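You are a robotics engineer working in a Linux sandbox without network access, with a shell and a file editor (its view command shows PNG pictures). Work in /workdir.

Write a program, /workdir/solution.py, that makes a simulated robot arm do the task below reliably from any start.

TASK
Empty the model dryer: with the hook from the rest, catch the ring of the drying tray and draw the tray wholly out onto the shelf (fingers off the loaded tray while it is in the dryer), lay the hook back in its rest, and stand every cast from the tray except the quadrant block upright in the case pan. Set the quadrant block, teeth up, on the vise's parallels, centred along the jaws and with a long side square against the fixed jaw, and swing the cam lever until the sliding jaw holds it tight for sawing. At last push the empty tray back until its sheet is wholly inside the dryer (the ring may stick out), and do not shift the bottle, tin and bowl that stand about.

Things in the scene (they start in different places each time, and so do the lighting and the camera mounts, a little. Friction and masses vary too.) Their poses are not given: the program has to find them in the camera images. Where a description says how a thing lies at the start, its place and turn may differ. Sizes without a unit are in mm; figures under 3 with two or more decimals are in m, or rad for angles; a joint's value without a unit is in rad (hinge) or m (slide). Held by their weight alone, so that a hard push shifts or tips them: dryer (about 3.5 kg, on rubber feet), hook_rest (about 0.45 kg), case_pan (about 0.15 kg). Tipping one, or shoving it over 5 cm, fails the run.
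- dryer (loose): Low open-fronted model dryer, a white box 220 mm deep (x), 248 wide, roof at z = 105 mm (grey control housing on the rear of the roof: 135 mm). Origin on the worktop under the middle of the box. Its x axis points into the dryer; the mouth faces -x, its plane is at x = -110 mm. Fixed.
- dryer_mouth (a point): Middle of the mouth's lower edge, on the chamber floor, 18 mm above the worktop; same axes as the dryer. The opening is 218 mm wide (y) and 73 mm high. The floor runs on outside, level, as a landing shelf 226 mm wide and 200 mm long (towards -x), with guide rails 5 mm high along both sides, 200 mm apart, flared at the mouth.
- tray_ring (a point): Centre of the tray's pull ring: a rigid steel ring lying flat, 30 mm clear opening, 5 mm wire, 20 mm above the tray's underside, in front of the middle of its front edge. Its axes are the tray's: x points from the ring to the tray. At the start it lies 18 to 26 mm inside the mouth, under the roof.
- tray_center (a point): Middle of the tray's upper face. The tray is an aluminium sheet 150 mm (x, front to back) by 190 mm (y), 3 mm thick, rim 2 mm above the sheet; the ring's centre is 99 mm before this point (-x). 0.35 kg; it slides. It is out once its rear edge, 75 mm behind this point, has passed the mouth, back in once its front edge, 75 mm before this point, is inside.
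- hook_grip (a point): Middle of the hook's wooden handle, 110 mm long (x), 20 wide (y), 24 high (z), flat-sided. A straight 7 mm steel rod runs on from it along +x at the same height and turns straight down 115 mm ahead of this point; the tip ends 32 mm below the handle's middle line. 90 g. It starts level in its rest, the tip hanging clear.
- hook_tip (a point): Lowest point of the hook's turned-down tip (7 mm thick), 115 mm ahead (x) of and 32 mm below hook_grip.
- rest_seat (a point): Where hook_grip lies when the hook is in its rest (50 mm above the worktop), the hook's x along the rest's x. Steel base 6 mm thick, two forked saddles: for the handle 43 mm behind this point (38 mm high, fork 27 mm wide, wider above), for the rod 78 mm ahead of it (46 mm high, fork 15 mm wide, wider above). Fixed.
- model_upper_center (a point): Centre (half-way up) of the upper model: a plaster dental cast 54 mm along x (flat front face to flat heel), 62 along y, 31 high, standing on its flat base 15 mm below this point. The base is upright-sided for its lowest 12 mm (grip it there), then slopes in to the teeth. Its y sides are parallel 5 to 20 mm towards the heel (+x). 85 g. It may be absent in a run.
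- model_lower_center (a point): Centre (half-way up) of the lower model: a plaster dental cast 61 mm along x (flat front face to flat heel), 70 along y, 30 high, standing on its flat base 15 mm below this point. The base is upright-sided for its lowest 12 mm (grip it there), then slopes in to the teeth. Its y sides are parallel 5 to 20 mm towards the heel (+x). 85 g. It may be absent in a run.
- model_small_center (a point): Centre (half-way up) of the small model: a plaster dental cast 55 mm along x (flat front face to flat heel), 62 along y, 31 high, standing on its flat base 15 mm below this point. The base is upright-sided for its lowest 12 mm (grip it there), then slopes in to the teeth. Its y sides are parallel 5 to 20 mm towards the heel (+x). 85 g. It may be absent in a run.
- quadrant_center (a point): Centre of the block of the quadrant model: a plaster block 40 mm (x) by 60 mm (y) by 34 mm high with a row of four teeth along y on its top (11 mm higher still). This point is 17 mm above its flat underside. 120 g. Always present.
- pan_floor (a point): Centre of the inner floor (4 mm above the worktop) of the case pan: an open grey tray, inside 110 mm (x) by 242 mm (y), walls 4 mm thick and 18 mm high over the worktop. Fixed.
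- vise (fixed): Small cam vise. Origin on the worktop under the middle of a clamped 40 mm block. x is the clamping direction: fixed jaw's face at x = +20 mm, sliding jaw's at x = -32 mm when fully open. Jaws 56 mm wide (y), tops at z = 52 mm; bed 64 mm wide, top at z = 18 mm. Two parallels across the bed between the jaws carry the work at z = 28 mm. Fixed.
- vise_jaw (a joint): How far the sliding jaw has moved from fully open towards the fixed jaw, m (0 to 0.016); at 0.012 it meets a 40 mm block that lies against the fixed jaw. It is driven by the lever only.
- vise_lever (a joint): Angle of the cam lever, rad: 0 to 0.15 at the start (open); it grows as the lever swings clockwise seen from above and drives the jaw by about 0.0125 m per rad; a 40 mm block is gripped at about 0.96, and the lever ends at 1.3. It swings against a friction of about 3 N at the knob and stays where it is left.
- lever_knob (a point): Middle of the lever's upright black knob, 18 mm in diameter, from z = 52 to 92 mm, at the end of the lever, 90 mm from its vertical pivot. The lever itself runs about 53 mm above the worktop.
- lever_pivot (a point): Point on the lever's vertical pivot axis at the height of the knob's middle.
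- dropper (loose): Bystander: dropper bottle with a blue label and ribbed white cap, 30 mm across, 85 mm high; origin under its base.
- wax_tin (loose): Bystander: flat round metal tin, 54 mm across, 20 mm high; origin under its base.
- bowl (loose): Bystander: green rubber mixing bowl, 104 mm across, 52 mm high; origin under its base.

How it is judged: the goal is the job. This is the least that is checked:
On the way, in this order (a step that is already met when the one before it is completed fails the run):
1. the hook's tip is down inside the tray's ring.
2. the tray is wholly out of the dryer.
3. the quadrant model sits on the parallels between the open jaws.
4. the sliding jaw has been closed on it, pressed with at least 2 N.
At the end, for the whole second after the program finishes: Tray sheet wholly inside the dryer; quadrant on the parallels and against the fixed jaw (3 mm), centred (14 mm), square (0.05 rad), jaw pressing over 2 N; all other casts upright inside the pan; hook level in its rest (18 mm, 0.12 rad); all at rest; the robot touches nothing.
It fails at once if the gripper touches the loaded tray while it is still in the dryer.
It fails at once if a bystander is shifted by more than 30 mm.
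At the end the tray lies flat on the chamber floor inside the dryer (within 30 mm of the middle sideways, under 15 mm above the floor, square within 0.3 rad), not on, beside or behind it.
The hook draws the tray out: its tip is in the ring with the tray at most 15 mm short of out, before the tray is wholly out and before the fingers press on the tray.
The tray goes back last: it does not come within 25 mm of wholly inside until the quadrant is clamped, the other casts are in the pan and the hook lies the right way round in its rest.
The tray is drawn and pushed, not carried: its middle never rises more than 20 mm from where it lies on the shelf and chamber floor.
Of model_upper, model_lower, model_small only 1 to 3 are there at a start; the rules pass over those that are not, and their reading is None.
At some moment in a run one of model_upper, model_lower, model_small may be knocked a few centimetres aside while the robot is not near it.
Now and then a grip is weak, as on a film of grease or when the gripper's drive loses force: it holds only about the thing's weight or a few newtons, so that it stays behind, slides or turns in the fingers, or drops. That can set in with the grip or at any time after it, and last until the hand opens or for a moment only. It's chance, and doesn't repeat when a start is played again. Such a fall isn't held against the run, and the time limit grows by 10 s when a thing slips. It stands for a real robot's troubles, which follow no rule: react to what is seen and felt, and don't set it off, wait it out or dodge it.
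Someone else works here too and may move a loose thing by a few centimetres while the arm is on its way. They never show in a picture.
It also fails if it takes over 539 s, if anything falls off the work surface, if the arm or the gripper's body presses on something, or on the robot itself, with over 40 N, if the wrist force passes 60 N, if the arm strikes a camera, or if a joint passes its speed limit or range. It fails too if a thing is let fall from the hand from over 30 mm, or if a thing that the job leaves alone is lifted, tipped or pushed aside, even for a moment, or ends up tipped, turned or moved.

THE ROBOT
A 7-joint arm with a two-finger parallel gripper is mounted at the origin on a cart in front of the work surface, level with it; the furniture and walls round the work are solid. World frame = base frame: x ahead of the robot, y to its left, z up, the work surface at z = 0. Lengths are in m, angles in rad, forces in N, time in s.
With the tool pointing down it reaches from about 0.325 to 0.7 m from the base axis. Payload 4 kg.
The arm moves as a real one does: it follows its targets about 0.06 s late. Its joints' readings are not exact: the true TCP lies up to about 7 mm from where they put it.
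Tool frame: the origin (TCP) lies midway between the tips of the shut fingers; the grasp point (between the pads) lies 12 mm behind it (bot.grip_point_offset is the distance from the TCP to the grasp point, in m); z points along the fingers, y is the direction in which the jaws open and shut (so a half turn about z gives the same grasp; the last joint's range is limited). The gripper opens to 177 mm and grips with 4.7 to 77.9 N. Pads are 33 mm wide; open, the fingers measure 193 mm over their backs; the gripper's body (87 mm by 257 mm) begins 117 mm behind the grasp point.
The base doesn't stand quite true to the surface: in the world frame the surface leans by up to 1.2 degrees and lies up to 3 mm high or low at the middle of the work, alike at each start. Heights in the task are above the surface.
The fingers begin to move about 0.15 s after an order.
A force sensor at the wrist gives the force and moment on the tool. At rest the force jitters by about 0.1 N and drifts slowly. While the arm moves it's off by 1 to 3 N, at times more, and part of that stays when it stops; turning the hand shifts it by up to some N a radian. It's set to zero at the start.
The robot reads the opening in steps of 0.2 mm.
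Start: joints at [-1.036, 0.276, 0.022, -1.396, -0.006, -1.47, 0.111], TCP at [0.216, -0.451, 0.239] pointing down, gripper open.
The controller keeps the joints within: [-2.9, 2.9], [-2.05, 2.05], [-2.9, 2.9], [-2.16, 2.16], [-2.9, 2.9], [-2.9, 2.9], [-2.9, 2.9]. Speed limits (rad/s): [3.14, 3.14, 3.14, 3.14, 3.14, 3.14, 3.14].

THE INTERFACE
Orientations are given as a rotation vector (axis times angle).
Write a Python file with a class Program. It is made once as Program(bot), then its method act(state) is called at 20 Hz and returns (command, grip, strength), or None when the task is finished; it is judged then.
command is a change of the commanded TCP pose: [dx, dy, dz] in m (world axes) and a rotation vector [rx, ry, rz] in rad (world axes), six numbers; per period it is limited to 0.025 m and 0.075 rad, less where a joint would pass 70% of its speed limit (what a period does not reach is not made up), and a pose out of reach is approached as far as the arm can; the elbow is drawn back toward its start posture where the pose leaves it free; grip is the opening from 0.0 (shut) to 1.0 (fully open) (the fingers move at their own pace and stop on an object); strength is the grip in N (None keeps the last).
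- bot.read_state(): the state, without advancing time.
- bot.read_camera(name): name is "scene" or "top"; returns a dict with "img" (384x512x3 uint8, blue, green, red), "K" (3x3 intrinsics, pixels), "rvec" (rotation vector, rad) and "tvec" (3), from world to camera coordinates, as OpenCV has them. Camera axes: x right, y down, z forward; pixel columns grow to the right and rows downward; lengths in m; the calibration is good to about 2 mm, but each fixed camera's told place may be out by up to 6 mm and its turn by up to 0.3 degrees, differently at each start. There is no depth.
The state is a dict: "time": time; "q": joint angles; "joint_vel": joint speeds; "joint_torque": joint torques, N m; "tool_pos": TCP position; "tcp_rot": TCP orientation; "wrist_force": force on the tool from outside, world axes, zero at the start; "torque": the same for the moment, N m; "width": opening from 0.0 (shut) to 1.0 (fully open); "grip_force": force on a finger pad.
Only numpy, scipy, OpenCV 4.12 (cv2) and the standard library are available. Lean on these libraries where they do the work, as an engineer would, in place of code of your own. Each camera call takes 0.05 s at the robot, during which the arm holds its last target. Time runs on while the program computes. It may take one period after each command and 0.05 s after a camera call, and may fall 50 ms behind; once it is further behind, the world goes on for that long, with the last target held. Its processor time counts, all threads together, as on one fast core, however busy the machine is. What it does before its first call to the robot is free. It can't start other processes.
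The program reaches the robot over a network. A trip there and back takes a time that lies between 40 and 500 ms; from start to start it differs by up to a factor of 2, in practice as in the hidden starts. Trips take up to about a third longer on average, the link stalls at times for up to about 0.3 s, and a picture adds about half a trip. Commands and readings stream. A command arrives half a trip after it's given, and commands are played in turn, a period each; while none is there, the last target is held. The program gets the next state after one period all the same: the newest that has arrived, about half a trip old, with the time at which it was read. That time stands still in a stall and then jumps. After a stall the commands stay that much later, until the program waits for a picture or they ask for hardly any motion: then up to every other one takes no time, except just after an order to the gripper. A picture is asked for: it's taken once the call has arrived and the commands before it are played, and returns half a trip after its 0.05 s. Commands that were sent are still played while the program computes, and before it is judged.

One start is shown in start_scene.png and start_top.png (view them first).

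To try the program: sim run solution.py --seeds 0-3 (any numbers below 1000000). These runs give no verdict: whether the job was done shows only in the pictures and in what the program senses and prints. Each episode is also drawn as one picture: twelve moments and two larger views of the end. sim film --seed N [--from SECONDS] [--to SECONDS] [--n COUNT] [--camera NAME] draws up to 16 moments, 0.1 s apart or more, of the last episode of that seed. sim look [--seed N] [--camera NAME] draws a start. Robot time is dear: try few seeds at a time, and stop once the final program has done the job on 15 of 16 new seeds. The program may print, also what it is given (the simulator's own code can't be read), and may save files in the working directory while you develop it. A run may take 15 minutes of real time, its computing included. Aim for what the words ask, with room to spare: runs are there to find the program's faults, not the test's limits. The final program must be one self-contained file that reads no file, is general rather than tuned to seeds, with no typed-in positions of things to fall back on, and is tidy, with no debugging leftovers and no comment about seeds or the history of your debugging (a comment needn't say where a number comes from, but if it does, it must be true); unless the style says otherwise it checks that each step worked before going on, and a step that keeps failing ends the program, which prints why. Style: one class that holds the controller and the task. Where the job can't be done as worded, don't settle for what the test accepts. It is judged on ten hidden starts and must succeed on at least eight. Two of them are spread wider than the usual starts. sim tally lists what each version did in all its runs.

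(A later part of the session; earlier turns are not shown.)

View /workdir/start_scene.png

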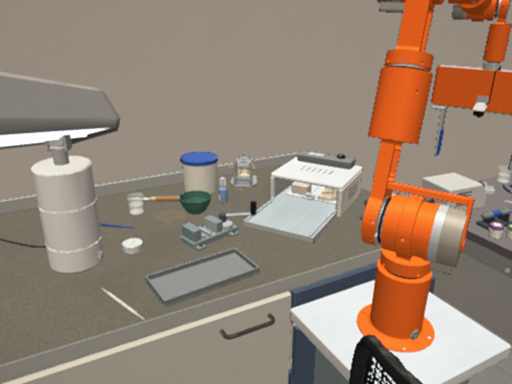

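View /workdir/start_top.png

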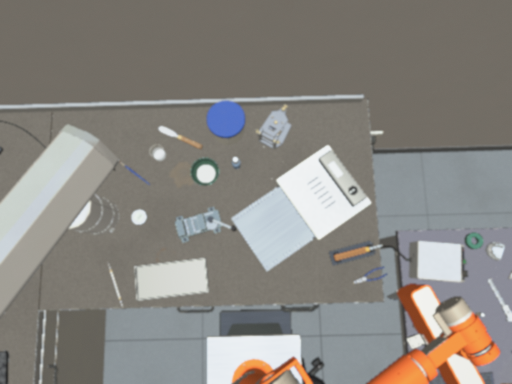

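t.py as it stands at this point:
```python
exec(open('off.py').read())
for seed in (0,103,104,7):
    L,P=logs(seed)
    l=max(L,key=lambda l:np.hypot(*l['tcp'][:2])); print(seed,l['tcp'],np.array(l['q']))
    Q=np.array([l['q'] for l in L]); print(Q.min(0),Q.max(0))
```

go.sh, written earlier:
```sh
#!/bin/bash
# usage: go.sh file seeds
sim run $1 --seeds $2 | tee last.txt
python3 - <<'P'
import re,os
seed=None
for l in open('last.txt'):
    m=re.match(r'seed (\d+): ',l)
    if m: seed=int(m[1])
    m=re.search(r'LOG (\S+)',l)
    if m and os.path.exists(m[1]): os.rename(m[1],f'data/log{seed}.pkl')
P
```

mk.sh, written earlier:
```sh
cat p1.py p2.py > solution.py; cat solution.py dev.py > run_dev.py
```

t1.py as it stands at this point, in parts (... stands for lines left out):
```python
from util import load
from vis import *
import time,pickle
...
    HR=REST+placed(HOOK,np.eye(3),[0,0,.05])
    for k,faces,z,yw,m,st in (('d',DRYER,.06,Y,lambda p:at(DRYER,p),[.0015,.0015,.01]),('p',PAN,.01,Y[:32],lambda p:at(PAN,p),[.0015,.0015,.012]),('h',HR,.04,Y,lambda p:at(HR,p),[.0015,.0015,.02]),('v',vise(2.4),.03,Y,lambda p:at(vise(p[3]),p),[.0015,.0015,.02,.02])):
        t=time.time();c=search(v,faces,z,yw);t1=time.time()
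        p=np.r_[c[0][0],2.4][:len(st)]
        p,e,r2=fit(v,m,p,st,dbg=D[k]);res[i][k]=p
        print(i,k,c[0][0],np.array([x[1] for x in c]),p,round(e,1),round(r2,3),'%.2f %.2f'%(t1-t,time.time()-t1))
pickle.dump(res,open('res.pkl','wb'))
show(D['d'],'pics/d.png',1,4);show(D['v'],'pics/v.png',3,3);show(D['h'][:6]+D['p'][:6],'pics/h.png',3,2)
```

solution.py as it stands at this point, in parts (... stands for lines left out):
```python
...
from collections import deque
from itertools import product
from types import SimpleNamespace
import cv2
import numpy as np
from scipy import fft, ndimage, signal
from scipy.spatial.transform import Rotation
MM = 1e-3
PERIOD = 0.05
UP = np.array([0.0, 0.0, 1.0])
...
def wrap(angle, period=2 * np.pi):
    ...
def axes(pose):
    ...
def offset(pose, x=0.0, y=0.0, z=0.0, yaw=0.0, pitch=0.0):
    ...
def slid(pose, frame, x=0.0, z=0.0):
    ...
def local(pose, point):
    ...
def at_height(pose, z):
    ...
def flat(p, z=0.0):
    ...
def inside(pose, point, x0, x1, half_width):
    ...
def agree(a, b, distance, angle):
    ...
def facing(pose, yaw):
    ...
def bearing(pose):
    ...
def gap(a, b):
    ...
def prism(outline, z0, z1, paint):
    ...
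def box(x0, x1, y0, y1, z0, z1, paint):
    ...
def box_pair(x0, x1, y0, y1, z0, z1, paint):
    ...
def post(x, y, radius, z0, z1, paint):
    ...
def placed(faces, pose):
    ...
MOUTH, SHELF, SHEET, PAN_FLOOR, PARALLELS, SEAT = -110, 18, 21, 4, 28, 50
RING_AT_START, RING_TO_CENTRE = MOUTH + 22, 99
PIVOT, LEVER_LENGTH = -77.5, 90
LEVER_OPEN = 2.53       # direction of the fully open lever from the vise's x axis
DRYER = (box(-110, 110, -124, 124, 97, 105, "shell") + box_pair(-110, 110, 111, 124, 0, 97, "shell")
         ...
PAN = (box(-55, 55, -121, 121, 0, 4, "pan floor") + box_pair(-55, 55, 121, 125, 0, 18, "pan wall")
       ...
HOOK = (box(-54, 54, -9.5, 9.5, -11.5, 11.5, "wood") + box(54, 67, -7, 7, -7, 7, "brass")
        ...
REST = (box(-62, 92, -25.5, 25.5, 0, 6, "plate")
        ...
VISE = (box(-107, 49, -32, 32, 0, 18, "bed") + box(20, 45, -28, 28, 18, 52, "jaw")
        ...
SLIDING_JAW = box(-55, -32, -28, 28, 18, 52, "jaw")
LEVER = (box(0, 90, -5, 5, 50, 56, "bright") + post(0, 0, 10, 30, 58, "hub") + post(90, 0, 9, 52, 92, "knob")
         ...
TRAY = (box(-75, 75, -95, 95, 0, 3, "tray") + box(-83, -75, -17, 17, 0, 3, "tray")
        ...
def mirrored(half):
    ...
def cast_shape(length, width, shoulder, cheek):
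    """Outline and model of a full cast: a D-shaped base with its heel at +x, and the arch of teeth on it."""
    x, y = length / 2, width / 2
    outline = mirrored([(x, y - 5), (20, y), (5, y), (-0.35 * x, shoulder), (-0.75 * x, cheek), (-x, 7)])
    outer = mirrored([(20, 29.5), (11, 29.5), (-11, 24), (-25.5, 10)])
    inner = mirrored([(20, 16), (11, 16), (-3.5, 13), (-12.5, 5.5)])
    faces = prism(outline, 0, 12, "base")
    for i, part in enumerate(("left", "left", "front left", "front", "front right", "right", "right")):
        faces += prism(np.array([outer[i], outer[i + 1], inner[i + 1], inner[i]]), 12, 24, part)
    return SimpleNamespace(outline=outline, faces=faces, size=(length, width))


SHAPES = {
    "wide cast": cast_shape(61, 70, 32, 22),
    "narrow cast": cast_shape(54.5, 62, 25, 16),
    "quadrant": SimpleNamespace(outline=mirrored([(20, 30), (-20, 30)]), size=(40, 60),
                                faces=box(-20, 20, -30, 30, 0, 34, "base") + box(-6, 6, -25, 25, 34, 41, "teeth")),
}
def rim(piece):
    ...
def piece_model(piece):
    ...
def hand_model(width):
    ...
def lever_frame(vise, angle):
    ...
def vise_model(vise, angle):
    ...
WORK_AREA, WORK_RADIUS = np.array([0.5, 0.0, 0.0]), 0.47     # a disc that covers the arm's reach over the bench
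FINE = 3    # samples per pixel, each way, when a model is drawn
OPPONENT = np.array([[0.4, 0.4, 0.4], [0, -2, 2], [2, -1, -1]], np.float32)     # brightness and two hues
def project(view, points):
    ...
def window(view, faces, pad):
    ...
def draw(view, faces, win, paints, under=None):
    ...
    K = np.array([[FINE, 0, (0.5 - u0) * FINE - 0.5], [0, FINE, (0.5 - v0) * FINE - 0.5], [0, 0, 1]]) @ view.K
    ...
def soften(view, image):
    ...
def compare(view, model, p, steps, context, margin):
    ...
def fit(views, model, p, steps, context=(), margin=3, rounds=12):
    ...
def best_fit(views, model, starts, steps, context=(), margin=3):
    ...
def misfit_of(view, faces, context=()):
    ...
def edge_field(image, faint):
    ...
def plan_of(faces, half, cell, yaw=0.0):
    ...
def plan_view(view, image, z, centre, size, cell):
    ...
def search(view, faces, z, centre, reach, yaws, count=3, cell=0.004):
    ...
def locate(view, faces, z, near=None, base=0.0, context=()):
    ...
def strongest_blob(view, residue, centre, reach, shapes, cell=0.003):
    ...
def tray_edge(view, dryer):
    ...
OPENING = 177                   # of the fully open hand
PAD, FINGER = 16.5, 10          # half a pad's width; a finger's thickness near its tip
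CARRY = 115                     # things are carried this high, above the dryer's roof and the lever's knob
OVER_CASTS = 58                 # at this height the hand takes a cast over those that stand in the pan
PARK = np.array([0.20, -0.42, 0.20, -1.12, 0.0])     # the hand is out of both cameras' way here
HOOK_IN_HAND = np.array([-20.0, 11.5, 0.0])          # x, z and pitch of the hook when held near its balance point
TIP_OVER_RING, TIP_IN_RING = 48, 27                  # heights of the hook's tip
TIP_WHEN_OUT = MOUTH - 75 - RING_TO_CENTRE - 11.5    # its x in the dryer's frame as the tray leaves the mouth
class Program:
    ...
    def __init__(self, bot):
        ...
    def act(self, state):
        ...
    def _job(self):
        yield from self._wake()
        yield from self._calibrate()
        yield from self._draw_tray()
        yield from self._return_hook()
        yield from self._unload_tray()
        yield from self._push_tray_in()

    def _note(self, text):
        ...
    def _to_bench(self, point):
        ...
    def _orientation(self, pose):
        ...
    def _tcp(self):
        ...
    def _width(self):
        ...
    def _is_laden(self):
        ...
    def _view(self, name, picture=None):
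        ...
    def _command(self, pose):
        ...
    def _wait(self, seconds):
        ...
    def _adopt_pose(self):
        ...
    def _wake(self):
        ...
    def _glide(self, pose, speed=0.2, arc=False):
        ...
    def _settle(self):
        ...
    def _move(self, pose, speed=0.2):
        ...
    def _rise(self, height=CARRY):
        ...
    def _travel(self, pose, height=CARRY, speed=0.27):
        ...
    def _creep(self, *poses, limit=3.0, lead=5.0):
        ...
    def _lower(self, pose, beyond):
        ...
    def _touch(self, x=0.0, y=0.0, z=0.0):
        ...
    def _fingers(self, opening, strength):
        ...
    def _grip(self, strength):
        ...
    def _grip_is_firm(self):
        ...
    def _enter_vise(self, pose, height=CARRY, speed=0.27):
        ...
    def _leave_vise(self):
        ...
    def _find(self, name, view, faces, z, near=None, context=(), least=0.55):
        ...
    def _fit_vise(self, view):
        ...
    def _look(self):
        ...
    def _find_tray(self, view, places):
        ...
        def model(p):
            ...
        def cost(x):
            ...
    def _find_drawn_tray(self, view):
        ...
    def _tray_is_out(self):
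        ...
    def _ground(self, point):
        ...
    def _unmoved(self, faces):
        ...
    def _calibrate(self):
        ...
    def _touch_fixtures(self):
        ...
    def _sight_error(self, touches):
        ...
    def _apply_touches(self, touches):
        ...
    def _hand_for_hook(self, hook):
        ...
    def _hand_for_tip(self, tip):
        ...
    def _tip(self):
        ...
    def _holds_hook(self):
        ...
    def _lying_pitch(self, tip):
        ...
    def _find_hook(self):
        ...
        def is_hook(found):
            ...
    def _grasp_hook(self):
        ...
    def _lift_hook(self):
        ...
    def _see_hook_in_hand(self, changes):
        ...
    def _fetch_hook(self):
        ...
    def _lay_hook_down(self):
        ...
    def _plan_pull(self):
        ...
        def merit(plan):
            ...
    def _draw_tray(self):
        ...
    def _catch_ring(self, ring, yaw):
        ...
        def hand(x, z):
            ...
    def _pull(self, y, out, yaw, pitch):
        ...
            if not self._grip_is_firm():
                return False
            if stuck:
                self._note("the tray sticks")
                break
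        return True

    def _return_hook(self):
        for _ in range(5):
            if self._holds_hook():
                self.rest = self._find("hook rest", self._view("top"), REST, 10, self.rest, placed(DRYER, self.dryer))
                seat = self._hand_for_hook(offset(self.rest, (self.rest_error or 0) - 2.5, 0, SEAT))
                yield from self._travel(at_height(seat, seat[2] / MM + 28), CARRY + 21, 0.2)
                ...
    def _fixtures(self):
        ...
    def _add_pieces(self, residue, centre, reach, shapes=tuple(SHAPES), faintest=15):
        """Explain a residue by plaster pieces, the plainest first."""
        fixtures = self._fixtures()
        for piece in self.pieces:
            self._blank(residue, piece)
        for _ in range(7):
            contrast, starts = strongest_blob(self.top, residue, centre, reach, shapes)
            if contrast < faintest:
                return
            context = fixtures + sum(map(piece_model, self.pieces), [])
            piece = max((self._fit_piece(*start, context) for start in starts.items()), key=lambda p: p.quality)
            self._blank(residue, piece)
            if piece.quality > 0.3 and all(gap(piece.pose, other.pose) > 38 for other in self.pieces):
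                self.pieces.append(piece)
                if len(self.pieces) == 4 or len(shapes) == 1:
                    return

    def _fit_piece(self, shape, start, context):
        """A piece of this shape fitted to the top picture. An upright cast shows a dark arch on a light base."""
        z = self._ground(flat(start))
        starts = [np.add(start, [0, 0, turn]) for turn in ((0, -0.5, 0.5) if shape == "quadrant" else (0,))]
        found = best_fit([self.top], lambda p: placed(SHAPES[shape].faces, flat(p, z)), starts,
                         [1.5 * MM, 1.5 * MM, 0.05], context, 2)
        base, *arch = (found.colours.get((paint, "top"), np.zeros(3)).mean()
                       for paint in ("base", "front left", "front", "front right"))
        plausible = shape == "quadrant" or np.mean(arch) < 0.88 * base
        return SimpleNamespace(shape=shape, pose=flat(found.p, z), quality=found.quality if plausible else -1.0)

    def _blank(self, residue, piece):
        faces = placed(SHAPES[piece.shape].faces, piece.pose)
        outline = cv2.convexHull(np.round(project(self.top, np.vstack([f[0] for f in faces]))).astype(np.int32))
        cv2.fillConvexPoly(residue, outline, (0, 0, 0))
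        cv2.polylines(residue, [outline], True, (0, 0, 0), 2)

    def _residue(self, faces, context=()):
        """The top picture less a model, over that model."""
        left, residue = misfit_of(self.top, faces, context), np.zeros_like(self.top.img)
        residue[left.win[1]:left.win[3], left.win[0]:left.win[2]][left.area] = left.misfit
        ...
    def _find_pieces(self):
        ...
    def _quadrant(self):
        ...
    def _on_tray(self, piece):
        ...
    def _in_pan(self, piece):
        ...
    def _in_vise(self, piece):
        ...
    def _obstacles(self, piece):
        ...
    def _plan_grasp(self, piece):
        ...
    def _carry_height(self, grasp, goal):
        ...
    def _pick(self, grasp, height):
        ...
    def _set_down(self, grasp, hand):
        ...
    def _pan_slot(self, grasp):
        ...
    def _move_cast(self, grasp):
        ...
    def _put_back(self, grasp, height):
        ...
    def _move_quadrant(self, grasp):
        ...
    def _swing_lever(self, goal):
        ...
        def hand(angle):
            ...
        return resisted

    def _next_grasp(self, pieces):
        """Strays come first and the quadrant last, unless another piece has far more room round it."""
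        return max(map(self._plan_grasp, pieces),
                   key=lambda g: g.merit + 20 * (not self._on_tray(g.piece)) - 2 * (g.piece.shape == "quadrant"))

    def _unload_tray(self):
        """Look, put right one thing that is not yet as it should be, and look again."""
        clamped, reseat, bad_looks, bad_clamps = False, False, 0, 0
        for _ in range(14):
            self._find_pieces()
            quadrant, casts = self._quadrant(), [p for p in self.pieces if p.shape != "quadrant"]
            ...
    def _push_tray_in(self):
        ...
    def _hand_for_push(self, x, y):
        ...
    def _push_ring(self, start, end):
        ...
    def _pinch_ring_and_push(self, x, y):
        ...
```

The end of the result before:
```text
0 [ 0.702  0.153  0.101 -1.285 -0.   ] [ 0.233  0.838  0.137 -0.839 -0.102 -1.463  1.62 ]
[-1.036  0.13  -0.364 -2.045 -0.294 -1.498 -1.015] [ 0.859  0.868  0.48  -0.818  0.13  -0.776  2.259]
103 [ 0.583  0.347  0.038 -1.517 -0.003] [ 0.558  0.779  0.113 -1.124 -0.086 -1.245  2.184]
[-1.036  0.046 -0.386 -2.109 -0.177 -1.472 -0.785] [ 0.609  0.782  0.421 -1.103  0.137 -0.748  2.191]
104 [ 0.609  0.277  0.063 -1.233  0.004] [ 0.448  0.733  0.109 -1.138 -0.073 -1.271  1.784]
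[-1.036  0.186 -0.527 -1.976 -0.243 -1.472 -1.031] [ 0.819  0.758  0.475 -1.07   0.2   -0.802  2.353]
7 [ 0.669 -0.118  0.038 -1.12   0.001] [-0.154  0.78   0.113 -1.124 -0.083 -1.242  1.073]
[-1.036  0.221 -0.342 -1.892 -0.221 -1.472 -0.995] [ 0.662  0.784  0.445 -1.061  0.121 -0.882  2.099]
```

```bash
cd /workdir && ./go.sh run_dev.py 203,11
```

```text
seed 203: ran (206.05 s, 19.78 s of it while the program computed)
  peaks (forces smoothed over 0.04 s; joint_speed as a share of its limit): {'wrist_N': 23.73, 'joint_speed': 0.37}; upsets: ['model_small knocked at 15.7 s', 'case_pan was moved 23 mm at 35.1 s']
  printed:
      fix [ 0.0052 -0.0071  0.      0.0043  0.    ] bench [ 0.0186 -0.0036  0.    ] vise resid [-0.6 -0.4  0. ]
      hook True [ 0.1 -0.1 50. ] 0.0
      inhand [-20.21   9.27  -0.01]
      t=76 plan (28, 0, 0)
      inhand [-19.18  10.7    0.01]  inhand [-21.67  11.58   0.02]  inhand [-20.76  10.79   0.01]  inhand [-20.02  10.3   -0.01]  inhand [-20.87  10.58  -0.  ]  inhand [-20.74   9.75  -0.01]  hook True [-1.9  0.1 50. ] -0.0
      t=125 tray [-211.5   -0. ] | narr@z21[27. 11.] q0.67 narr@z21[-34. -46.] q0.74 narr@z21[-34.  49.] q0.69 quad@z21[ 39. -45.] q0.47
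      pick h79 narrow cast merit 5.0 span 54.5 width 59.8 True
      t=158 tray [-211.2   -0.1] | narr@z21[27. 11.] q0.67 quad@z21[ 38. -45.] q0.48 narr@z21[-34.  49.] q0.70 wide@pan[  0. -80.] q0.79
      pick h105 narrow cast merit 5.0 span 54.5 width 53.4 True
      t=193 tray [-211.1   -0.1] | narr@z21[27. 11.] q0.68 quad@z21[ 38. -45.] q0.48 wide@pan[  0. -80.] q0.78 quad@z4[-386.   17.] q0.52
      t=193 tray [-211.2   -0.2] | narr@z21[27. 11.] q0.68 quad@z21[ 38. -45.] q0.49 wide@pan[  0. -80.] q0.78 quad@z4[-386.   17.] q0.52
      t=193 tray [-211.1   -0.1] | narr@z21[27. 11.] q0.68 quad@z21[ 38. -45.] q0.48 wide@pan[  0. -80.] q0.78 quad@z4[-386.   17.] q0.52
    Stopped after 193 s: a plaster piece is missing or no longer upright.
    LOG data/run_62840968.pkl
seed 11: ran (232.37 s, 13.88 s of it while the program computed)
  peaks (forces smoothed over 0.04 s; joint_speed as a share of its limit): {'wrist_N': 21.05, 'joint_speed': 0.35}; upsets: ['model_lower knocked at 32.2 s']
  printed:
      fix [0.0113 0.0024 0.     0.0051 0.    ] bench [ 0.0171 -0.0042  0.    ] vise resid [-0.8  0.1  0. ]
      hook True [-1.1  0.5 50. ] -0.0
      inhand [-19.5   10.26  -0.02]
      t=67 plan (28, 0, 0)
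      inhand [-18.41  11.95   0.01]  inhand [-19.83  12.06   0.01]  inhand [-18.38  12.     0.  ]  inhand [-22.36  12.34  -0.01]  inhand [-19.94  11.86  -0.  ]  inhand [-19.05  11.52  -0.02]  hook True [-2.3  1.1 50. ] -0.01
      t=110 tray [-211.3   -0.4] | wide@z21[ 4. 45.] q0.80 quad@z21[-35. -47.] q0.41
    124 s: the grip is weak; gripping afresh
      pick h105 wide cast merit 5.0 span 61.0 width 59.8 True
      t=142 tray [-211.2   -0.4] | quad@z21[-35. -47.] q0.40 wide@pan[ 0. 80.] q0.79
      pick h114 quadrant merit 5.0 span 60.0 width 59.8 True
      t=178 tray [-211.2   -0.4] | wide@pan[ 0. 80.] q0.80 quad@vise[-2. -0.] q0.78
      lever True 1.12
      t=202 tray [-211.1   -0.5] | wide@pan[ 1. 80.] q0.79 quad@vise[-1. -1.] q0.76
      hook True [-2.3  1.  50. ] -0.0
      tray end (array([-13.4,  -1.3]), np.float64(0.008))
    Done after 228 s.
    LOG data/run_64344375.pkl
seed 11 drawn, picture: /workdir/pics/film_53_11.png
seed 203 drawn, picture: /workdir/pics/film_53_203.png
2 run
```

```bash
cd /workdir && cat > t.py <<'E'
exec(open('off.py').read())
L,P=logs(203); i=looks(P)[-1]; pr=prog(L,P,i)
f=Program._fit_piece
def g(s,shape,start,ctx):
    r=f(s,shape,start,ctx); 
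    z=s._ground(flat(start)); ff=fit([s.top],lambda p: placed(SHAPES[shape].faces, flat(p, z)),r.pose[[0,1,3]],[1.5*MM,1.5*MM,.05],ctx,2,1)
    print(shape,np.array(start),r.pose[[0,1,3]],round(r.quality,2),round(ff.quality,2),{k[0]:int(v.mean()) for k,v in ff.colours.items() if k[1]=='top' and k[0] in('base','front','front left','front right','left','right','teeth','pan floor')}); return r
Program._fit_piece=g
pr.cast_count=3
pr._find_pieces()
cv2.imwrite('pics/d.png',np.hstack([crop(pr.top,pr.pan,45,600),crop(pr.scene,pr.pan,45,600),crop(pr.top,pr.tray,45,600)]))
E
python3 t.py
```

View /workdir/pics/d.png

```text
wide cast [ 0.586 -0.036  0.524] [ 0.585 -0.038  0.521] 0.57 0.58 {'base': 216, 'left': 182, 'front left': 160, 'front': 177, 'front right': 147, 'right': 185}
narrow cast [ 0.586 -0.036  0.524] [ 0.587 -0.037  0.495] 0.68 0.68 {'base': 221, 'left': 186, 'front left': 165, 'front': 172, 'front right': 149, 'right': 188}
quadrant [ 0.586 -0.036  0.262] [ 0.585 -0.033  0.368] 0.29 0.29 {'base': 190, 'teeth': 213}
wide cast [ 0.547 -0.078  4.189] [ 0.545 -0.073  4.063] -1.0 0.25 {'base': 207, 'left': 210, 'front left': 205, 'front': 205, 'front right': 210, 'right': 207}
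narrow cast [ 0.538 -0.069  5.236] [ 0.54  -0.068  5.266] -1.0 0.38 {'base': 207, 'left': 203, 'front left': 206, 'front': 202, 'front right': 204, 'right': 213}
quadrant [ 0.541 -0.075  2.094] [ 0.541 -0.072  2.098] 0.48 0.48 {'base': 209, 'teeth': 206}
wide cast [0.413 0.26  0.262] [0.413 0.263 0.167] 0.78 0.78 {'pan floor': 146, 'base': 226, 'left': 182, 'front left': 180, 'front': 187, 'front right': 163, 'right': 200}
narrow cast [0.416 0.26  0.262] [0.415 0.264 0.192] 0.58 0.58 {'pan floor': 166, 'base': 227, 'left': 194, 'front left': 183, 'front': 182, 'front right': 169, 'right': 210}
quadrant [0.416 0.257 1.833] [0.415 0.257 1.703] 0.33 0.33 {'pan floor': 152, 'base': 207, 'teeth': 226}
wide cast [0.398 0.344 4.451] [0.4   0.344 4.362] -1.0 0.56 {'pan floor': 145, 'base': 180, 'left': 228, 'front left': 214, 'front': 183, 'front right': 155, 'right': 166}
narrow cast [0.401 0.344 4.451] [0.402 0.345 4.384] -1.0 0.7 {'pan floor': 144, 'base': 212, 'left': 222, 'front left': 210, 'front': 188, 'front right': 164, 'right': 173}
quadrant [0.407 0.341 0.   ] [0.408 0.336 0.101] 0.52 0.52 {'pan floor': 146, 'base': 185, 'teeth': 226}
```

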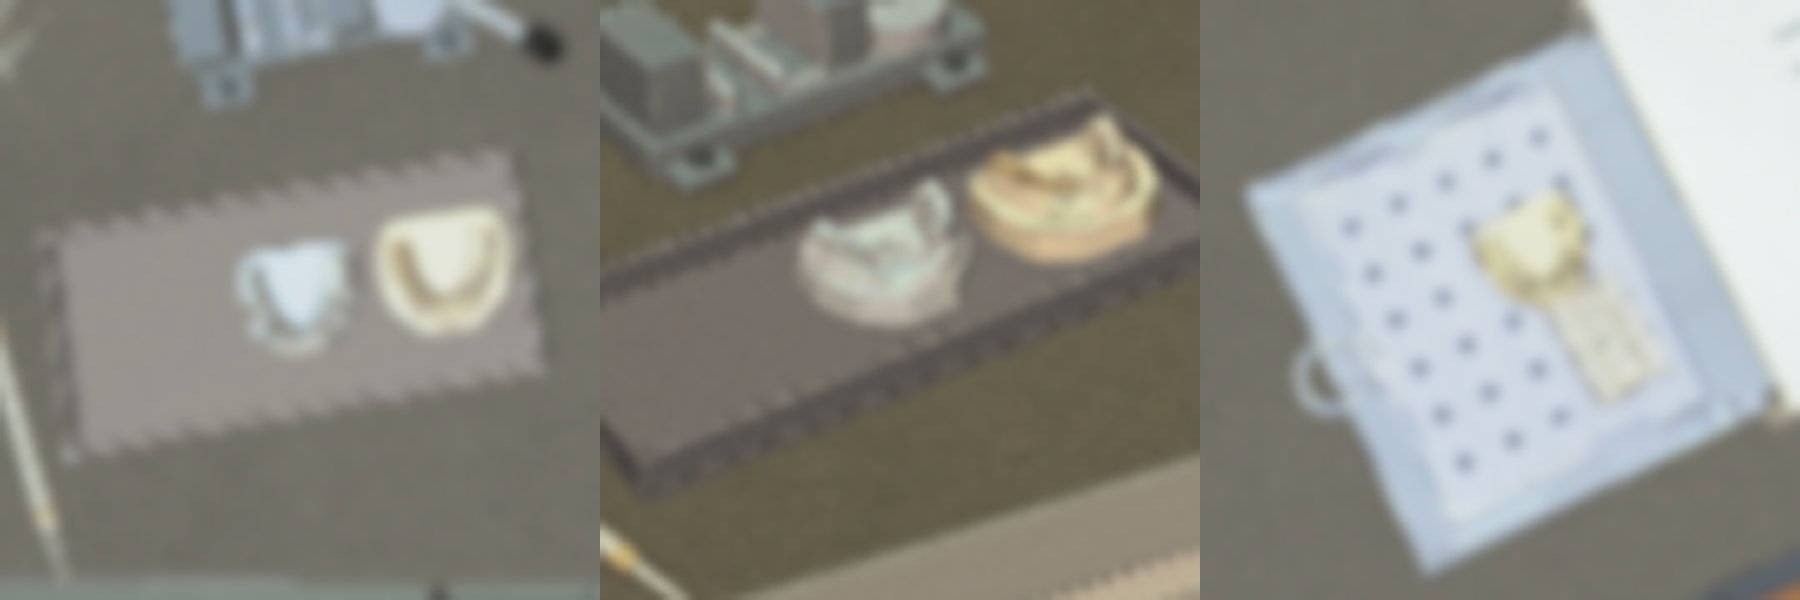

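```bash
cd /workdir && cp solution.py old_solution.py && python3 - <<'E'
s=open('p2.py').read()
a=s.index('    def _fit_piece('); b=s.index('    def _blank(')
s=s[:a]+'''    def _fit_piece(self, shape, start, context):
        """A piece of this shape fitted to the top picture.

        An upright cast shows a dark arch on a light base. It looks much alike after a third of a turn."""
        z, turn, pieces = self._ground(flat(start)), 0.5 if shape == "quadrant" else 2 * np.pi / 3, []
        for yaw in (0, -turn, turn):
            found = fit([self.top], lambda p: placed(SHAPES[shape].faces, flat(p, z)), np.add(start, [0, 0, yaw]),
                        [1.5 * MM, 1.5 * MM, 0.05], context, 2)
            base, *arch = (found.colours.get((paint, "top"), np.zeros(3)).mean()
                           for paint in ("base", "front left", "front", "front right"))
            plausible = shape == "quadrant" or np.mean(arch) < 0.88 * base
            quality = found.quality if plausible else -1.0
            pieces.append(SimpleNamespace(shape=shape, pose=flat(found.p, z), quality=quality))
        return max(pieces, key=lambda p: p.quality)

'''+s[b:]
open('p2.py','w').write(s)
E
sh mk.sh; nproc; cat > reg.py <<'E'
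import sys
src=sys.argv[1]
exec(open('off.py').read().replace('solution.py',src))
from multiprocessing import Pool
def job(seed):
    L,P=logs(seed); out=[]; prev=[]; cc=1
    for i in looks(P):
        if '_unload_tray' in P[i]['tag'] or '_return_hook' in P[i]['tag']:
            pr=prog(L,P,i); pr.pieces=prev; pr.cast_count=cc; pr._note=lambda t:0
            t0=time.process_time()
            try: pr._find_pieces()
            except RuntimeError as e: continue
            prev=pr.pieces; cc=max(cc,sum(p.shape!='quadrant' for p in prev))
            out.append((seed,round(P[i]['time']),time.process_time()-t0,sorted([(round(p.pose[1]*1e3),round(p.pose[0]*1e3),p.shape[:4],round(wrap(p.pose[3],np.pi*(1 if p.shape=='quadrant' else 2)),2),round(p.quality,2)) for p in prev])))
    return out
with Pool(4) as p: R=sum(p.map(job,(3,4,5,6,7,8,9,10,11,12,13,100,101,102,103,104,105,106,203)),[])
pickle.dump(R,open(src+'.pkl','wb'))
E
export OMP_NUM_THREADS=1 OPENBLAS_NUM_THREADS=1; python3 reg.py old_solution.py; python3 reg.py solution.py; cat > cmp.py <<'E'
import pickle,numpy as np
A,B=(pickle.load(open(f+'.pkl','rb')) for f in('old_solution.py','solution.py'))
print(len(A),len(B),np.mean([a[2] for a in A]),np.mean([a[2] for a in B]),max(a[2] for a in B))
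f=lambda l:' '.join('%s(%d,%d,%.2f)q%.2f'%(x[2],x[1],x[0],x[3],x[4]) for x in l)
for a,b in zip(A,B):
    same=len(a[3])==len(b[3]) and all(x[2]==y[2] and abs(x[0]-y[0])<3 and abs(x[1]-y[1])<3 and abs(x[3]-y[3])<.1 for x,y in zip(a[3],b[3]))
    if not same: print(a[:2],'\n  ',f(a[3]),'\n  ',f(b[3]))
E
python3 cmp.py
```

```text
4
103 103 3.1975516557281556 6.21183017391262 9.899051756000006
(6, 200) 
   narr(365,161,0.17)q0.76 quad(510,224,1.55)q0.61 
   narr(365,161,0.17)q0.76 narr(419,171,-2.75)q0.31 quad(510,224,1.55)q0.61
(12, 261) 
   narr(496,107,0.08)q0.63 narr(466,178,0.08)q0.84 quad(612,286,-1.50)q0.76 
   wide(494,107,-0.00)q0.63 narr(467,177,0.07)q0.84 quad(612,286,-1.50)q0.78
(103, 195) 
   narr(507,-32,1.49)q0.50 quad(473,4,-0.65)q0.53 
   quad(508,-47,-1.47)q0.41 wide(483,-3,2.41)q0.49
(203, 193) 
   quad(541,-72,-1.04)q0.48 narr(587,-37,0.50)q0.68 wide(413,263,0.17)q0.78 quad(408,335,0.11)q0.52 
   quad(541,-72,-1.05)q0.48 narr(587,-37,0.50)q0.68 wide(413,263,0.17)q0.78 narr(399,338,0.18)q0.81
(203, 193) 
   quad(541,-72,-1.04)q0.49 narr(587,-37,0.48)q0.68 wide(413,263,0.18)q0.78 quad(408,336,0.11)q0.52 
   quad(541,-72,-1.05)q0.49 narr(587,-37,0.48)q0.68 wide(413,263,0.18)q0.78 narr(399,338,0.18)q0.81
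(203, 193) 
   quad(541,-72,-1.04)q0.48 narr(587,-37,0.49)q0.68 wide(413,263,0.17)q0.78 quad(408,336,0.10)q0.52 
   quad(541,-72,-1.05)q0.48 narr(587,-37,0.49)q0.68 wide(413,263,0.17)q0.78 narr(399,338,0.18)q0.81
```

```bash
cd /workdir && cat > t.py <<'E'
exec(open('off.py').read())
L,P=logs(103); i=[i for i in looks(P) if P[i]['time']>190][0]; pr=prog(L,P,i)
f=Program._fit_piece
def g(s,shape,start,ctx):
    r=f(s,shape,start,ctx); print(shape,np.array(start),r.pose[[0,1,3]],round(r.quality,2)); return r
Program._fit_piece=g
pr._find_pieces()
j=[i for i in looks(P) if P[i]['time']>230][0]
cv2.imwrite('pics/d.png',np.hstack([crop(pr.top,pr.tray,35,600),crop(pr.scene,pr.tray,35,600),crop(vw(P[j]),pr.tray,35,600)]))
for a in pickle.load(open('old_solution.py.pkl','rb')):
    if a[0]==103 or min(x[4] for x in a[3] if x[2]!='quad')<0.66: print(a)
E
python3 t.py
```

View /workdir/pics/d.png

```text
wide cast [ 0.479 -0.005  3.927] [ 0.483 -0.003  2.409] 0.49
narrow cast [ 0.479 -0.005  3.927] [ 0.479 -0.007  2.147] 0.47
quadrant [ 0.482 -0.008  2.618] [ 0.483 -0.008  2.529] 0.26
wide cast [ 0.503 -0.032  1.833] [ 0.506 -0.032  1.606] 0.64
narrow cast [ 0.503 -0.032  1.833] [ 0.507 -0.032  1.603] 0.69
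quadrant [ 0.503 -0.044  1.571] [ 0.509 -0.047  1.673] 0.41
quadrant [0.58  0.344 1.625] [0.574 0.351 1.633] 0.31
quadrant [ 0.506 -0.05   1.571] [ 0.508 -0.047  1.667] 0.41
(10, 396, 3.841629204, [(108, 467, 'wide', np.float64(0.15), np.float64(0.59)), (179, 433, 'narr', np.float64(0.13), np.float64(0.76)), (220, 574, 'quad', np.float64(-1.49), np.float64(0.72)), (248, 423, 'narr', np.float64(0.24), np.float64(0.82))])
(12, 186, 3.6525846169999987, [(-31, 494, 'quad', np.float64(-1.07), np.float64(0.59)), (6, 594, 'wide', np.float64(0.52), np.float64(0.78)), (107, 496, 'narr', np.float64(0.08), np.float64(0.63))])
(12, 221, 3.9461580319999996, [(-31, 495, 'quad', np.float64(-1.08), np.float64(0.59)), (107, 496, 'narr', np.float64(0.08), np.float64(0.63)), (177, 467, 'narr', np.float64(0.07), np.float64(0.82))])
(12, 261, 3.055819604, [(107, 496, 'narr', np.float64(0.08), np.float64(0.63)), (178, 466, 'narr', np.float64(0.08), np.float64(0.84)), (286, 612, 'quad', np.float64(-1.5), np.float64(0.76))])
(12, 288, 2.863831861999998, [(107, 496, 'narr', np.float64(0.08), np.float64(0.64)), (177, 467, 'narr', np.float64(0.07), np.float64(0.83)), (287, 611, 'quad', np.float64(-1.5), np.float64(0.69))])
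(13, 195, 3.767653023000001, [(-121, 523, 'narr', np.float64(0.48), np.float64(0.79)), (-105, 594, 'quad', np.float64(-1.12), np.float64(0.65)), (-76, 480, 'narr', np.float64(0.55), np.float64(0.63)), (-39, 566, 'wide', np.float64(0.51), np.float64(0.84))])
(103, 195, 3.089793005000004, [(-32, 507, 'narr', np.float64(1.49), np.float64(0.5)), (4, 473, 'quad', np.float64(-0.65), np.float64(0.53))])
(103, 234, 1.8231955439999936, [(-32, 506, 'narr', np.float64(0.5), np.float64(0.76)), (342, 581, 'quad', np.float64(-1.5), np.float64(0.71))])
(103, 264, 2.0033337099999997, [(139, 395, 'narr', np.float64(-0.09), np.float64(0.73)), (342, 581, 'quad', np.float64(-1.5), np.float64(0.71))])
(103, 292, 1.9561741019999985, [(139, 395, 'narr', np.float64(-0.08), np.float64(0.74)), (344, 580, 'quad', np.float64(-1.52), np.float64(0.56))])
(105, 117, 4.208629954999999, [(-90, 536, 'narr', np.float64(0.59), np.float64(0.75)), (-47, 617, 'narr', np.float64(0.56), np.float64(0.79)), (-28, 501, 'quad', np.float64(-1.08), np.float64(0.59)), (12, 569, 'wide', np.float64(0.28), np.float64(0.65))])
(105, 149, 3.8165916880000026, [(-47, 617, 'narr', np.float64(0.59), np.float64(0.8)), (-27, 502, 'quad', np.float64(-1.08), np.float64(0.6)), (13, 569, 'wide', np.float64(0.28), np.float64(0.64)), (243, 362, 'narr', np.float64(-0.08), np.float64(0.74))])
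(105, 222, 3.7724311580000034, [(-28, 501, 'quad', np.float64(-1.07), np.float64(0.6)), (238, 362, 'narr', np.float64(-0.11), np.float64(0.65)), (308, 369, 'narr', np.float64(3.01), np.float64(0.7)), (376, 377, 'wide', np.float64(1.37), np.float64(0.72))])
(106, 115, 3.9989315999999917, [(-81, 543, 'narr', np.float64(0.53), np.float64(0.73)), (-28, 641, 'narr', np.float64(0.62), np.float64(0.64)), (-11, 504, 'quad', np.float64(-1.16), np.float64(0.48)), (32, 586, 'narr', np.float64(0.52), np.float64(0.71))])
(106, 145, 4.045339330999994, [(-28, 641, 'narr', np.float64(0.61), np.float64(0.63)), (-11, 504, 'quad', np.float64(-1.15), np.float64(0.49)), (32, 585, 'wide', np.float64(0.51), np.float64(0.71)), (253, 438, 'narr', np.float64(0.2), np.float64(0.79))])
(106, 177, 4.319352019999997, [(-28, 641, 'narr', np.float64(0.61), np.float64(0.62)), (-11, 504, 'quad', np.float64(-1.16), np.float64(0.49)), (253, 438, 'narr', np.float64(0.21), np.float64(0.78)), (326, 426, 'wide', np.float64(0.11), np.float64(0.8))])
```

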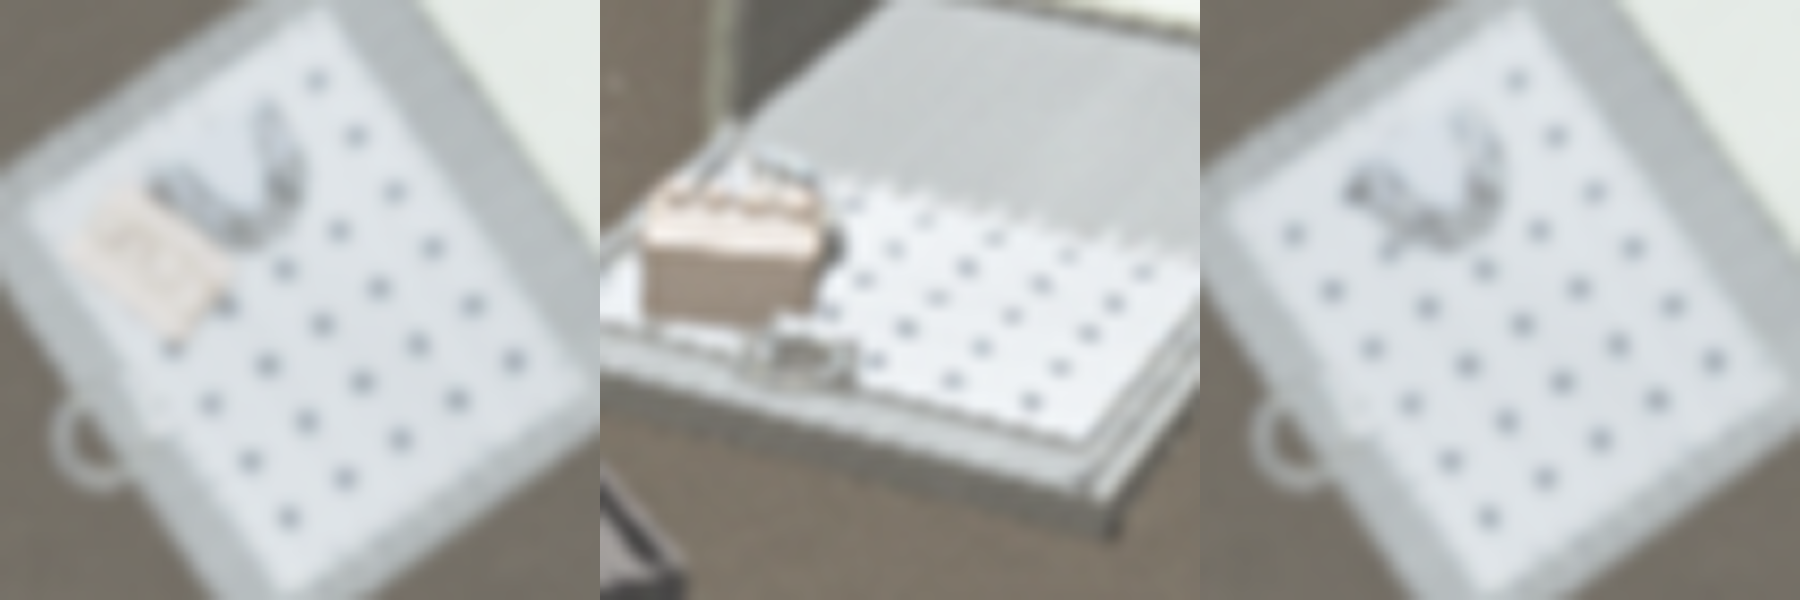

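```bash
cd /workdir && python3 - <<'E'
s=open('p2.py').read()
a=s.index('    def _fit_piece('); b=s.index('    def _blank(')
s=s[:a]+'''    def _fit_piece(self, shape, start, context, turns=(0,)):
        """A piece of this shape fitted to the top picture. An upright cast shows a dark arch on a light base."""
        z = self._ground(flat(start))
        starts = [np.add(start, [0, 0, turn]) for turn in ((0, -0.5, 0.5) if shape == "quadrant" else turns)]
        found = best_fit([self.top], lambda p: placed(SHAPES[shape].faces, flat(p, z)), starts,
                         [1.5 * MM, 1.5 * MM, 0.05], context, 2)
        base, *arch = (found.colours.get((paint, "top"), np.zeros(3)).mean()
                       for paint in ("base", "front left", "front", "front right"))
        plausible = shape == "quadrant" or np.mean(arch) < 0.88 * base
        return SimpleNamespace(shape=shape, pose=flat(found.p, z), quality=found.quality if plausible else -1.0)

'''+s[b:]
old='''            self._blank(residue, piece)
            if piece.quality > 0.3'''
assert s.count(old)==1
s=s.replace(old,'''            if piece.quality < 0.7 and "narrow cast" in starts:         # it may be a cast that faces another way
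                turned = self._fit_piece("narrow cast", starts["narrow cast"], context, np.arange(1, 6) * np.pi / 3)
                piece = turned if turned.quality > max(piece.quality, 0.55) else piece
'''+old)
open('p2.py','w').write(s)
E
sh mk.sh; export OMP_NUM_THREADS=1 OPENBLAS_NUM_THREADS=1; python3 reg.py solution.py; python3 cmp.py
```

```text
103 103 3.1975516557281556 3.632074129776698 6.129542392999994
(103, 195) 
   narr(507,-32,1.49)q0.50 quad(473,4,-0.65)q0.53 
   narr(507,-32,0.59)q0.72 quad(473,5,-0.70)q0.50
(203, 193) 
   quad(541,-72,-1.04)q0.48 narr(587,-37,0.50)q0.68 wide(413,263,0.17)q0.78 quad(408,335,0.11)q0.52 
   quad(541,-72,-1.04)q0.48 narr(587,-37,0.50)q0.68 wide(413,263,0.17)q0.78 narr(399,338,0.18)q0.81
(203, 193) 
   quad(541,-72,-1.04)q0.49 narr(587,-37,0.48)q0.68 wide(413,263,0.18)q0.78 quad(408,336,0.11)q0.52 
   quad(541,-72,-1.04)q0.49 narr(587,-37,0.48)q0.68 wide(413,263,0.18)q0.78 narr(399,338,0.18)q0.81
(203, 193) 
   quad(541,-72,-1.04)q0.48 narr(587,-37,0.49)q0.68 wide(413,263,0.17)q0.78 quad(408,336,0.10)q0.52 
   quad(541,-72,-1.04)q0.48 narr(587,-37,0.49)q0.68 wide(413,263,0.17)q0.78 narr(399,338,0.18)q0.81
```

```bash
cd /workdir && md5sum solution.py && sim run solution.py --seeds 203-206 | tee final2.txt
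```

```text
c41df8aec4fbd7a986f77cb7ffe8b87a  solution.py
seed 203: ran (334.46 s, 25.61 s of it while the program computed)
  peaks (forces smoothed over 0.04 s; joint_speed as a share of its limit): {'wrist_N': 23.58, 'joint_speed': 0.37}; upsets: ['model_small knocked at 15.7 s', 'case_pan was moved 23 mm at 34.5 s']
  printed:
    Done after 330 s.
seed 204: ran (306.87 s, 23.88 s of it while the program computed)
  peaks (forces smoothed over 0.04 s; joint_speed as a share of its limit): {'wrist_N': 22.99, 'joint_speed': 0.35}; upsets: ['model_lower knocked at 29.1 s']
  printed:
    75 s: the hook slips; laying it down to grip it afresh
    87 s: the tray is not out; trying again
    Done after 303 s.
seed 205: ran (353.34 s, 28.21 s of it while the program computed)
  peaks (forces smoothed over 0.04 s; joint_speed as a share of its limit): {'wrist_N': 22.85, 'joint_speed': 0.4}; upsets: ['model_upper knocked at 14.6 s', 'case_pan was moved 21 mm at 100.0 s']
  printed:
    131 s: the case pan has moved by 22 mm
    261 s: the grip is weak; gripping afresh
    Done after 348 s.
seed 206: ran (348.85 s, 35.38 s of it while the program computed)
  peaks (forces smoothed over 0.04 s; joint_speed as a share of its limit): {'wrist_N': 24.42, 'joint_speed': 0.38}; upsets: ['case_pan was moved 22 mm at 30.9 s', 'model_lower knocked at 63.9 s']
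  printed:
    130 s: the narrow cast is not in the hand
    212 s: the wide cast is not in the hand
    Done after 345 s.
seed 203 drawn, picture: /workdir/pics/film_57_203.png
seed 204 drawn, picture: /workdir/pics/film_57_204.png
seed 205 drawn, picture: /workdir/pics/film_57_205.png
seed 206 drawn, picture: /workdir/pics/film_57_206.png
4 run
```

```bash
cd /workdir && cat > ends.py <<'E'
import sys,cv2,numpy as np
rows=[]
for f in sys.argv[1:]:
    im=cv2.imread(f); b=im[675:]
    r=np.hstack([cv2.resize(b[140:350,130:450],None,fx=2.5,fy=2.5,interpolation=cv2.INTER_CUBIC),cv2.resize(b[150:360,720:1040],None,fx=2.5,fy=2.5,interpolation=cv2.INTER_CUBIC)])
    cv2.putText(r,f[-7:-4],(5,25),0,.8,(0,255,255),2); rows.append(r)
cv2.imwrite('pics/d.png',np.vstack(rows))
E
python3 ends.py pics/film_57_20[3-6].png
```

View /workdir/pics/d.png

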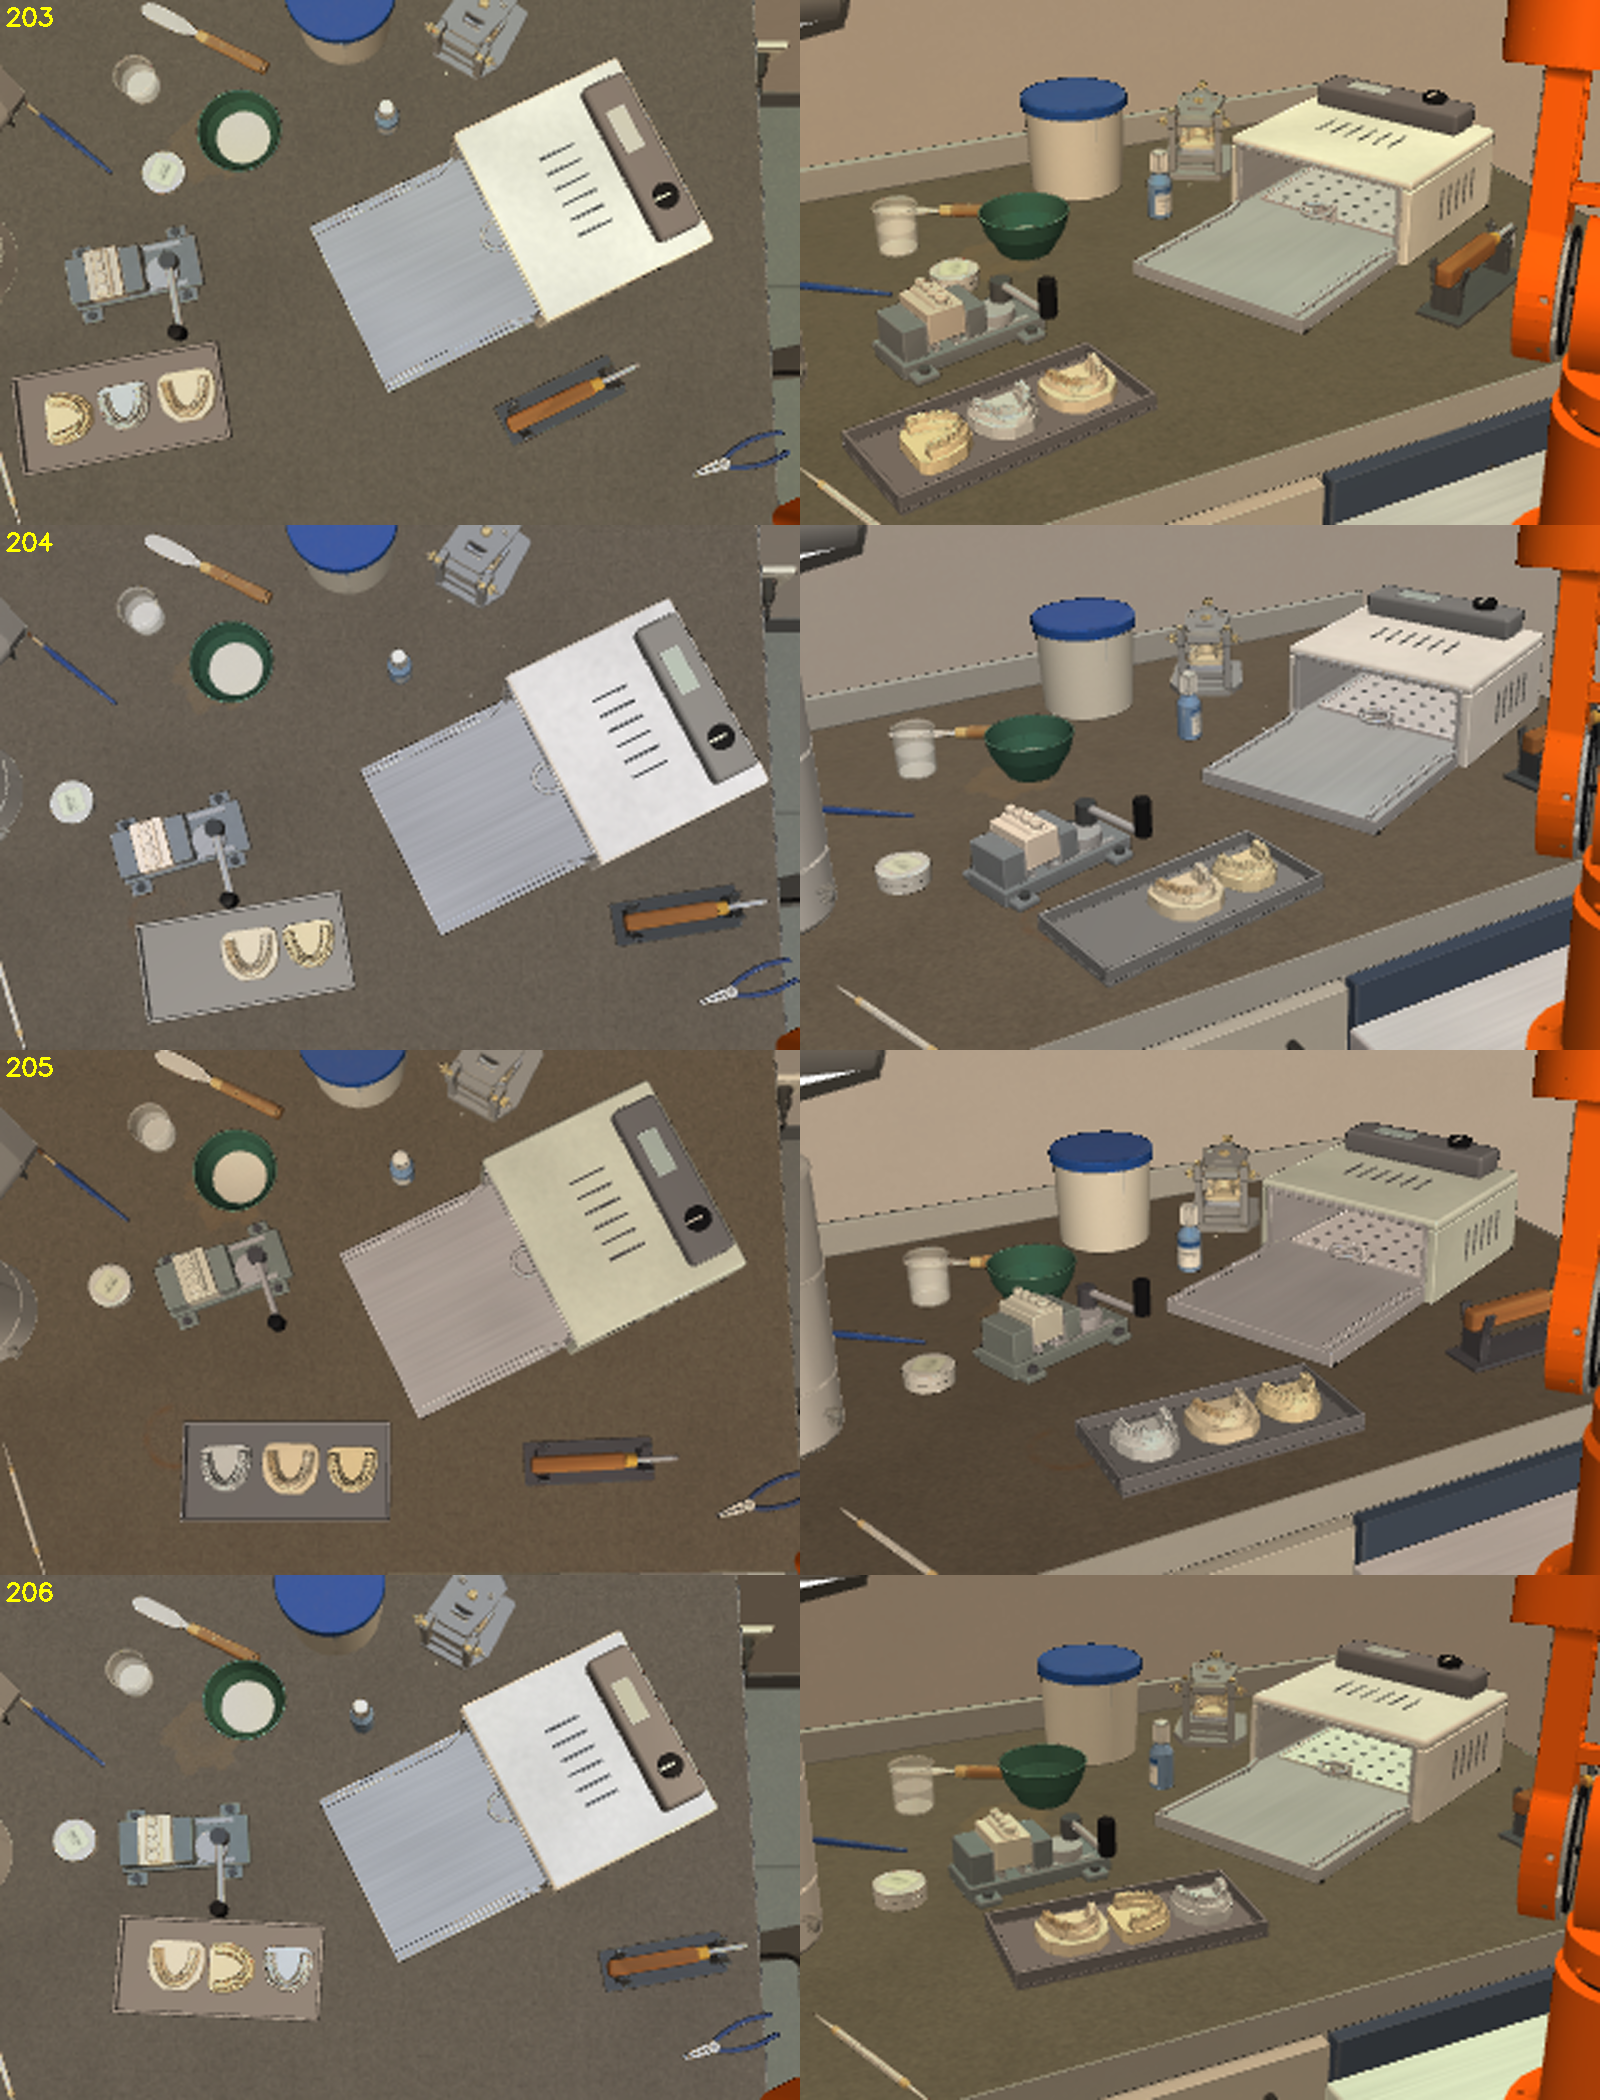

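```bash
cd /workdir && sim tally | tail -4; sim film --seed 206 --from 125 --to 131 --n 4 --camera scene; sim film --seed 206 --from 207 --to 213 --n 4 --camera scene;  sim film --seed 206 --from 116 --to 218 --n 2 --camera top
```

```text
version 12, run_inj.py: 4 runs, on seeds 103-106; peak wrist force 32 N, highest fall 3 mm, largest shift of a thing to be left alone 0 mm
version 13, solution.py: 4 runs, on seeds 200-203; peak wrist force 25 N, highest fall 0 mm, largest shift of a thing to be left alone 0 mm
version 14, run_dev.py: 2 runs, on seeds 11,203; peak wrist force 24 N, highest fall 0 mm, largest shift of a thing to be left alone 0 mm
version 15, solution.py as it stands: 4 runs, on seeds 203-206; peak wrist force 24 N, highest fall 0 mm, largest shift of a thing to be left alone 15 mm
picture: /workdir/pics/part_5_206.png
picture: /workdir/pics/part_6_206.png
picture: /workdir/pics/part_7_206.png
```

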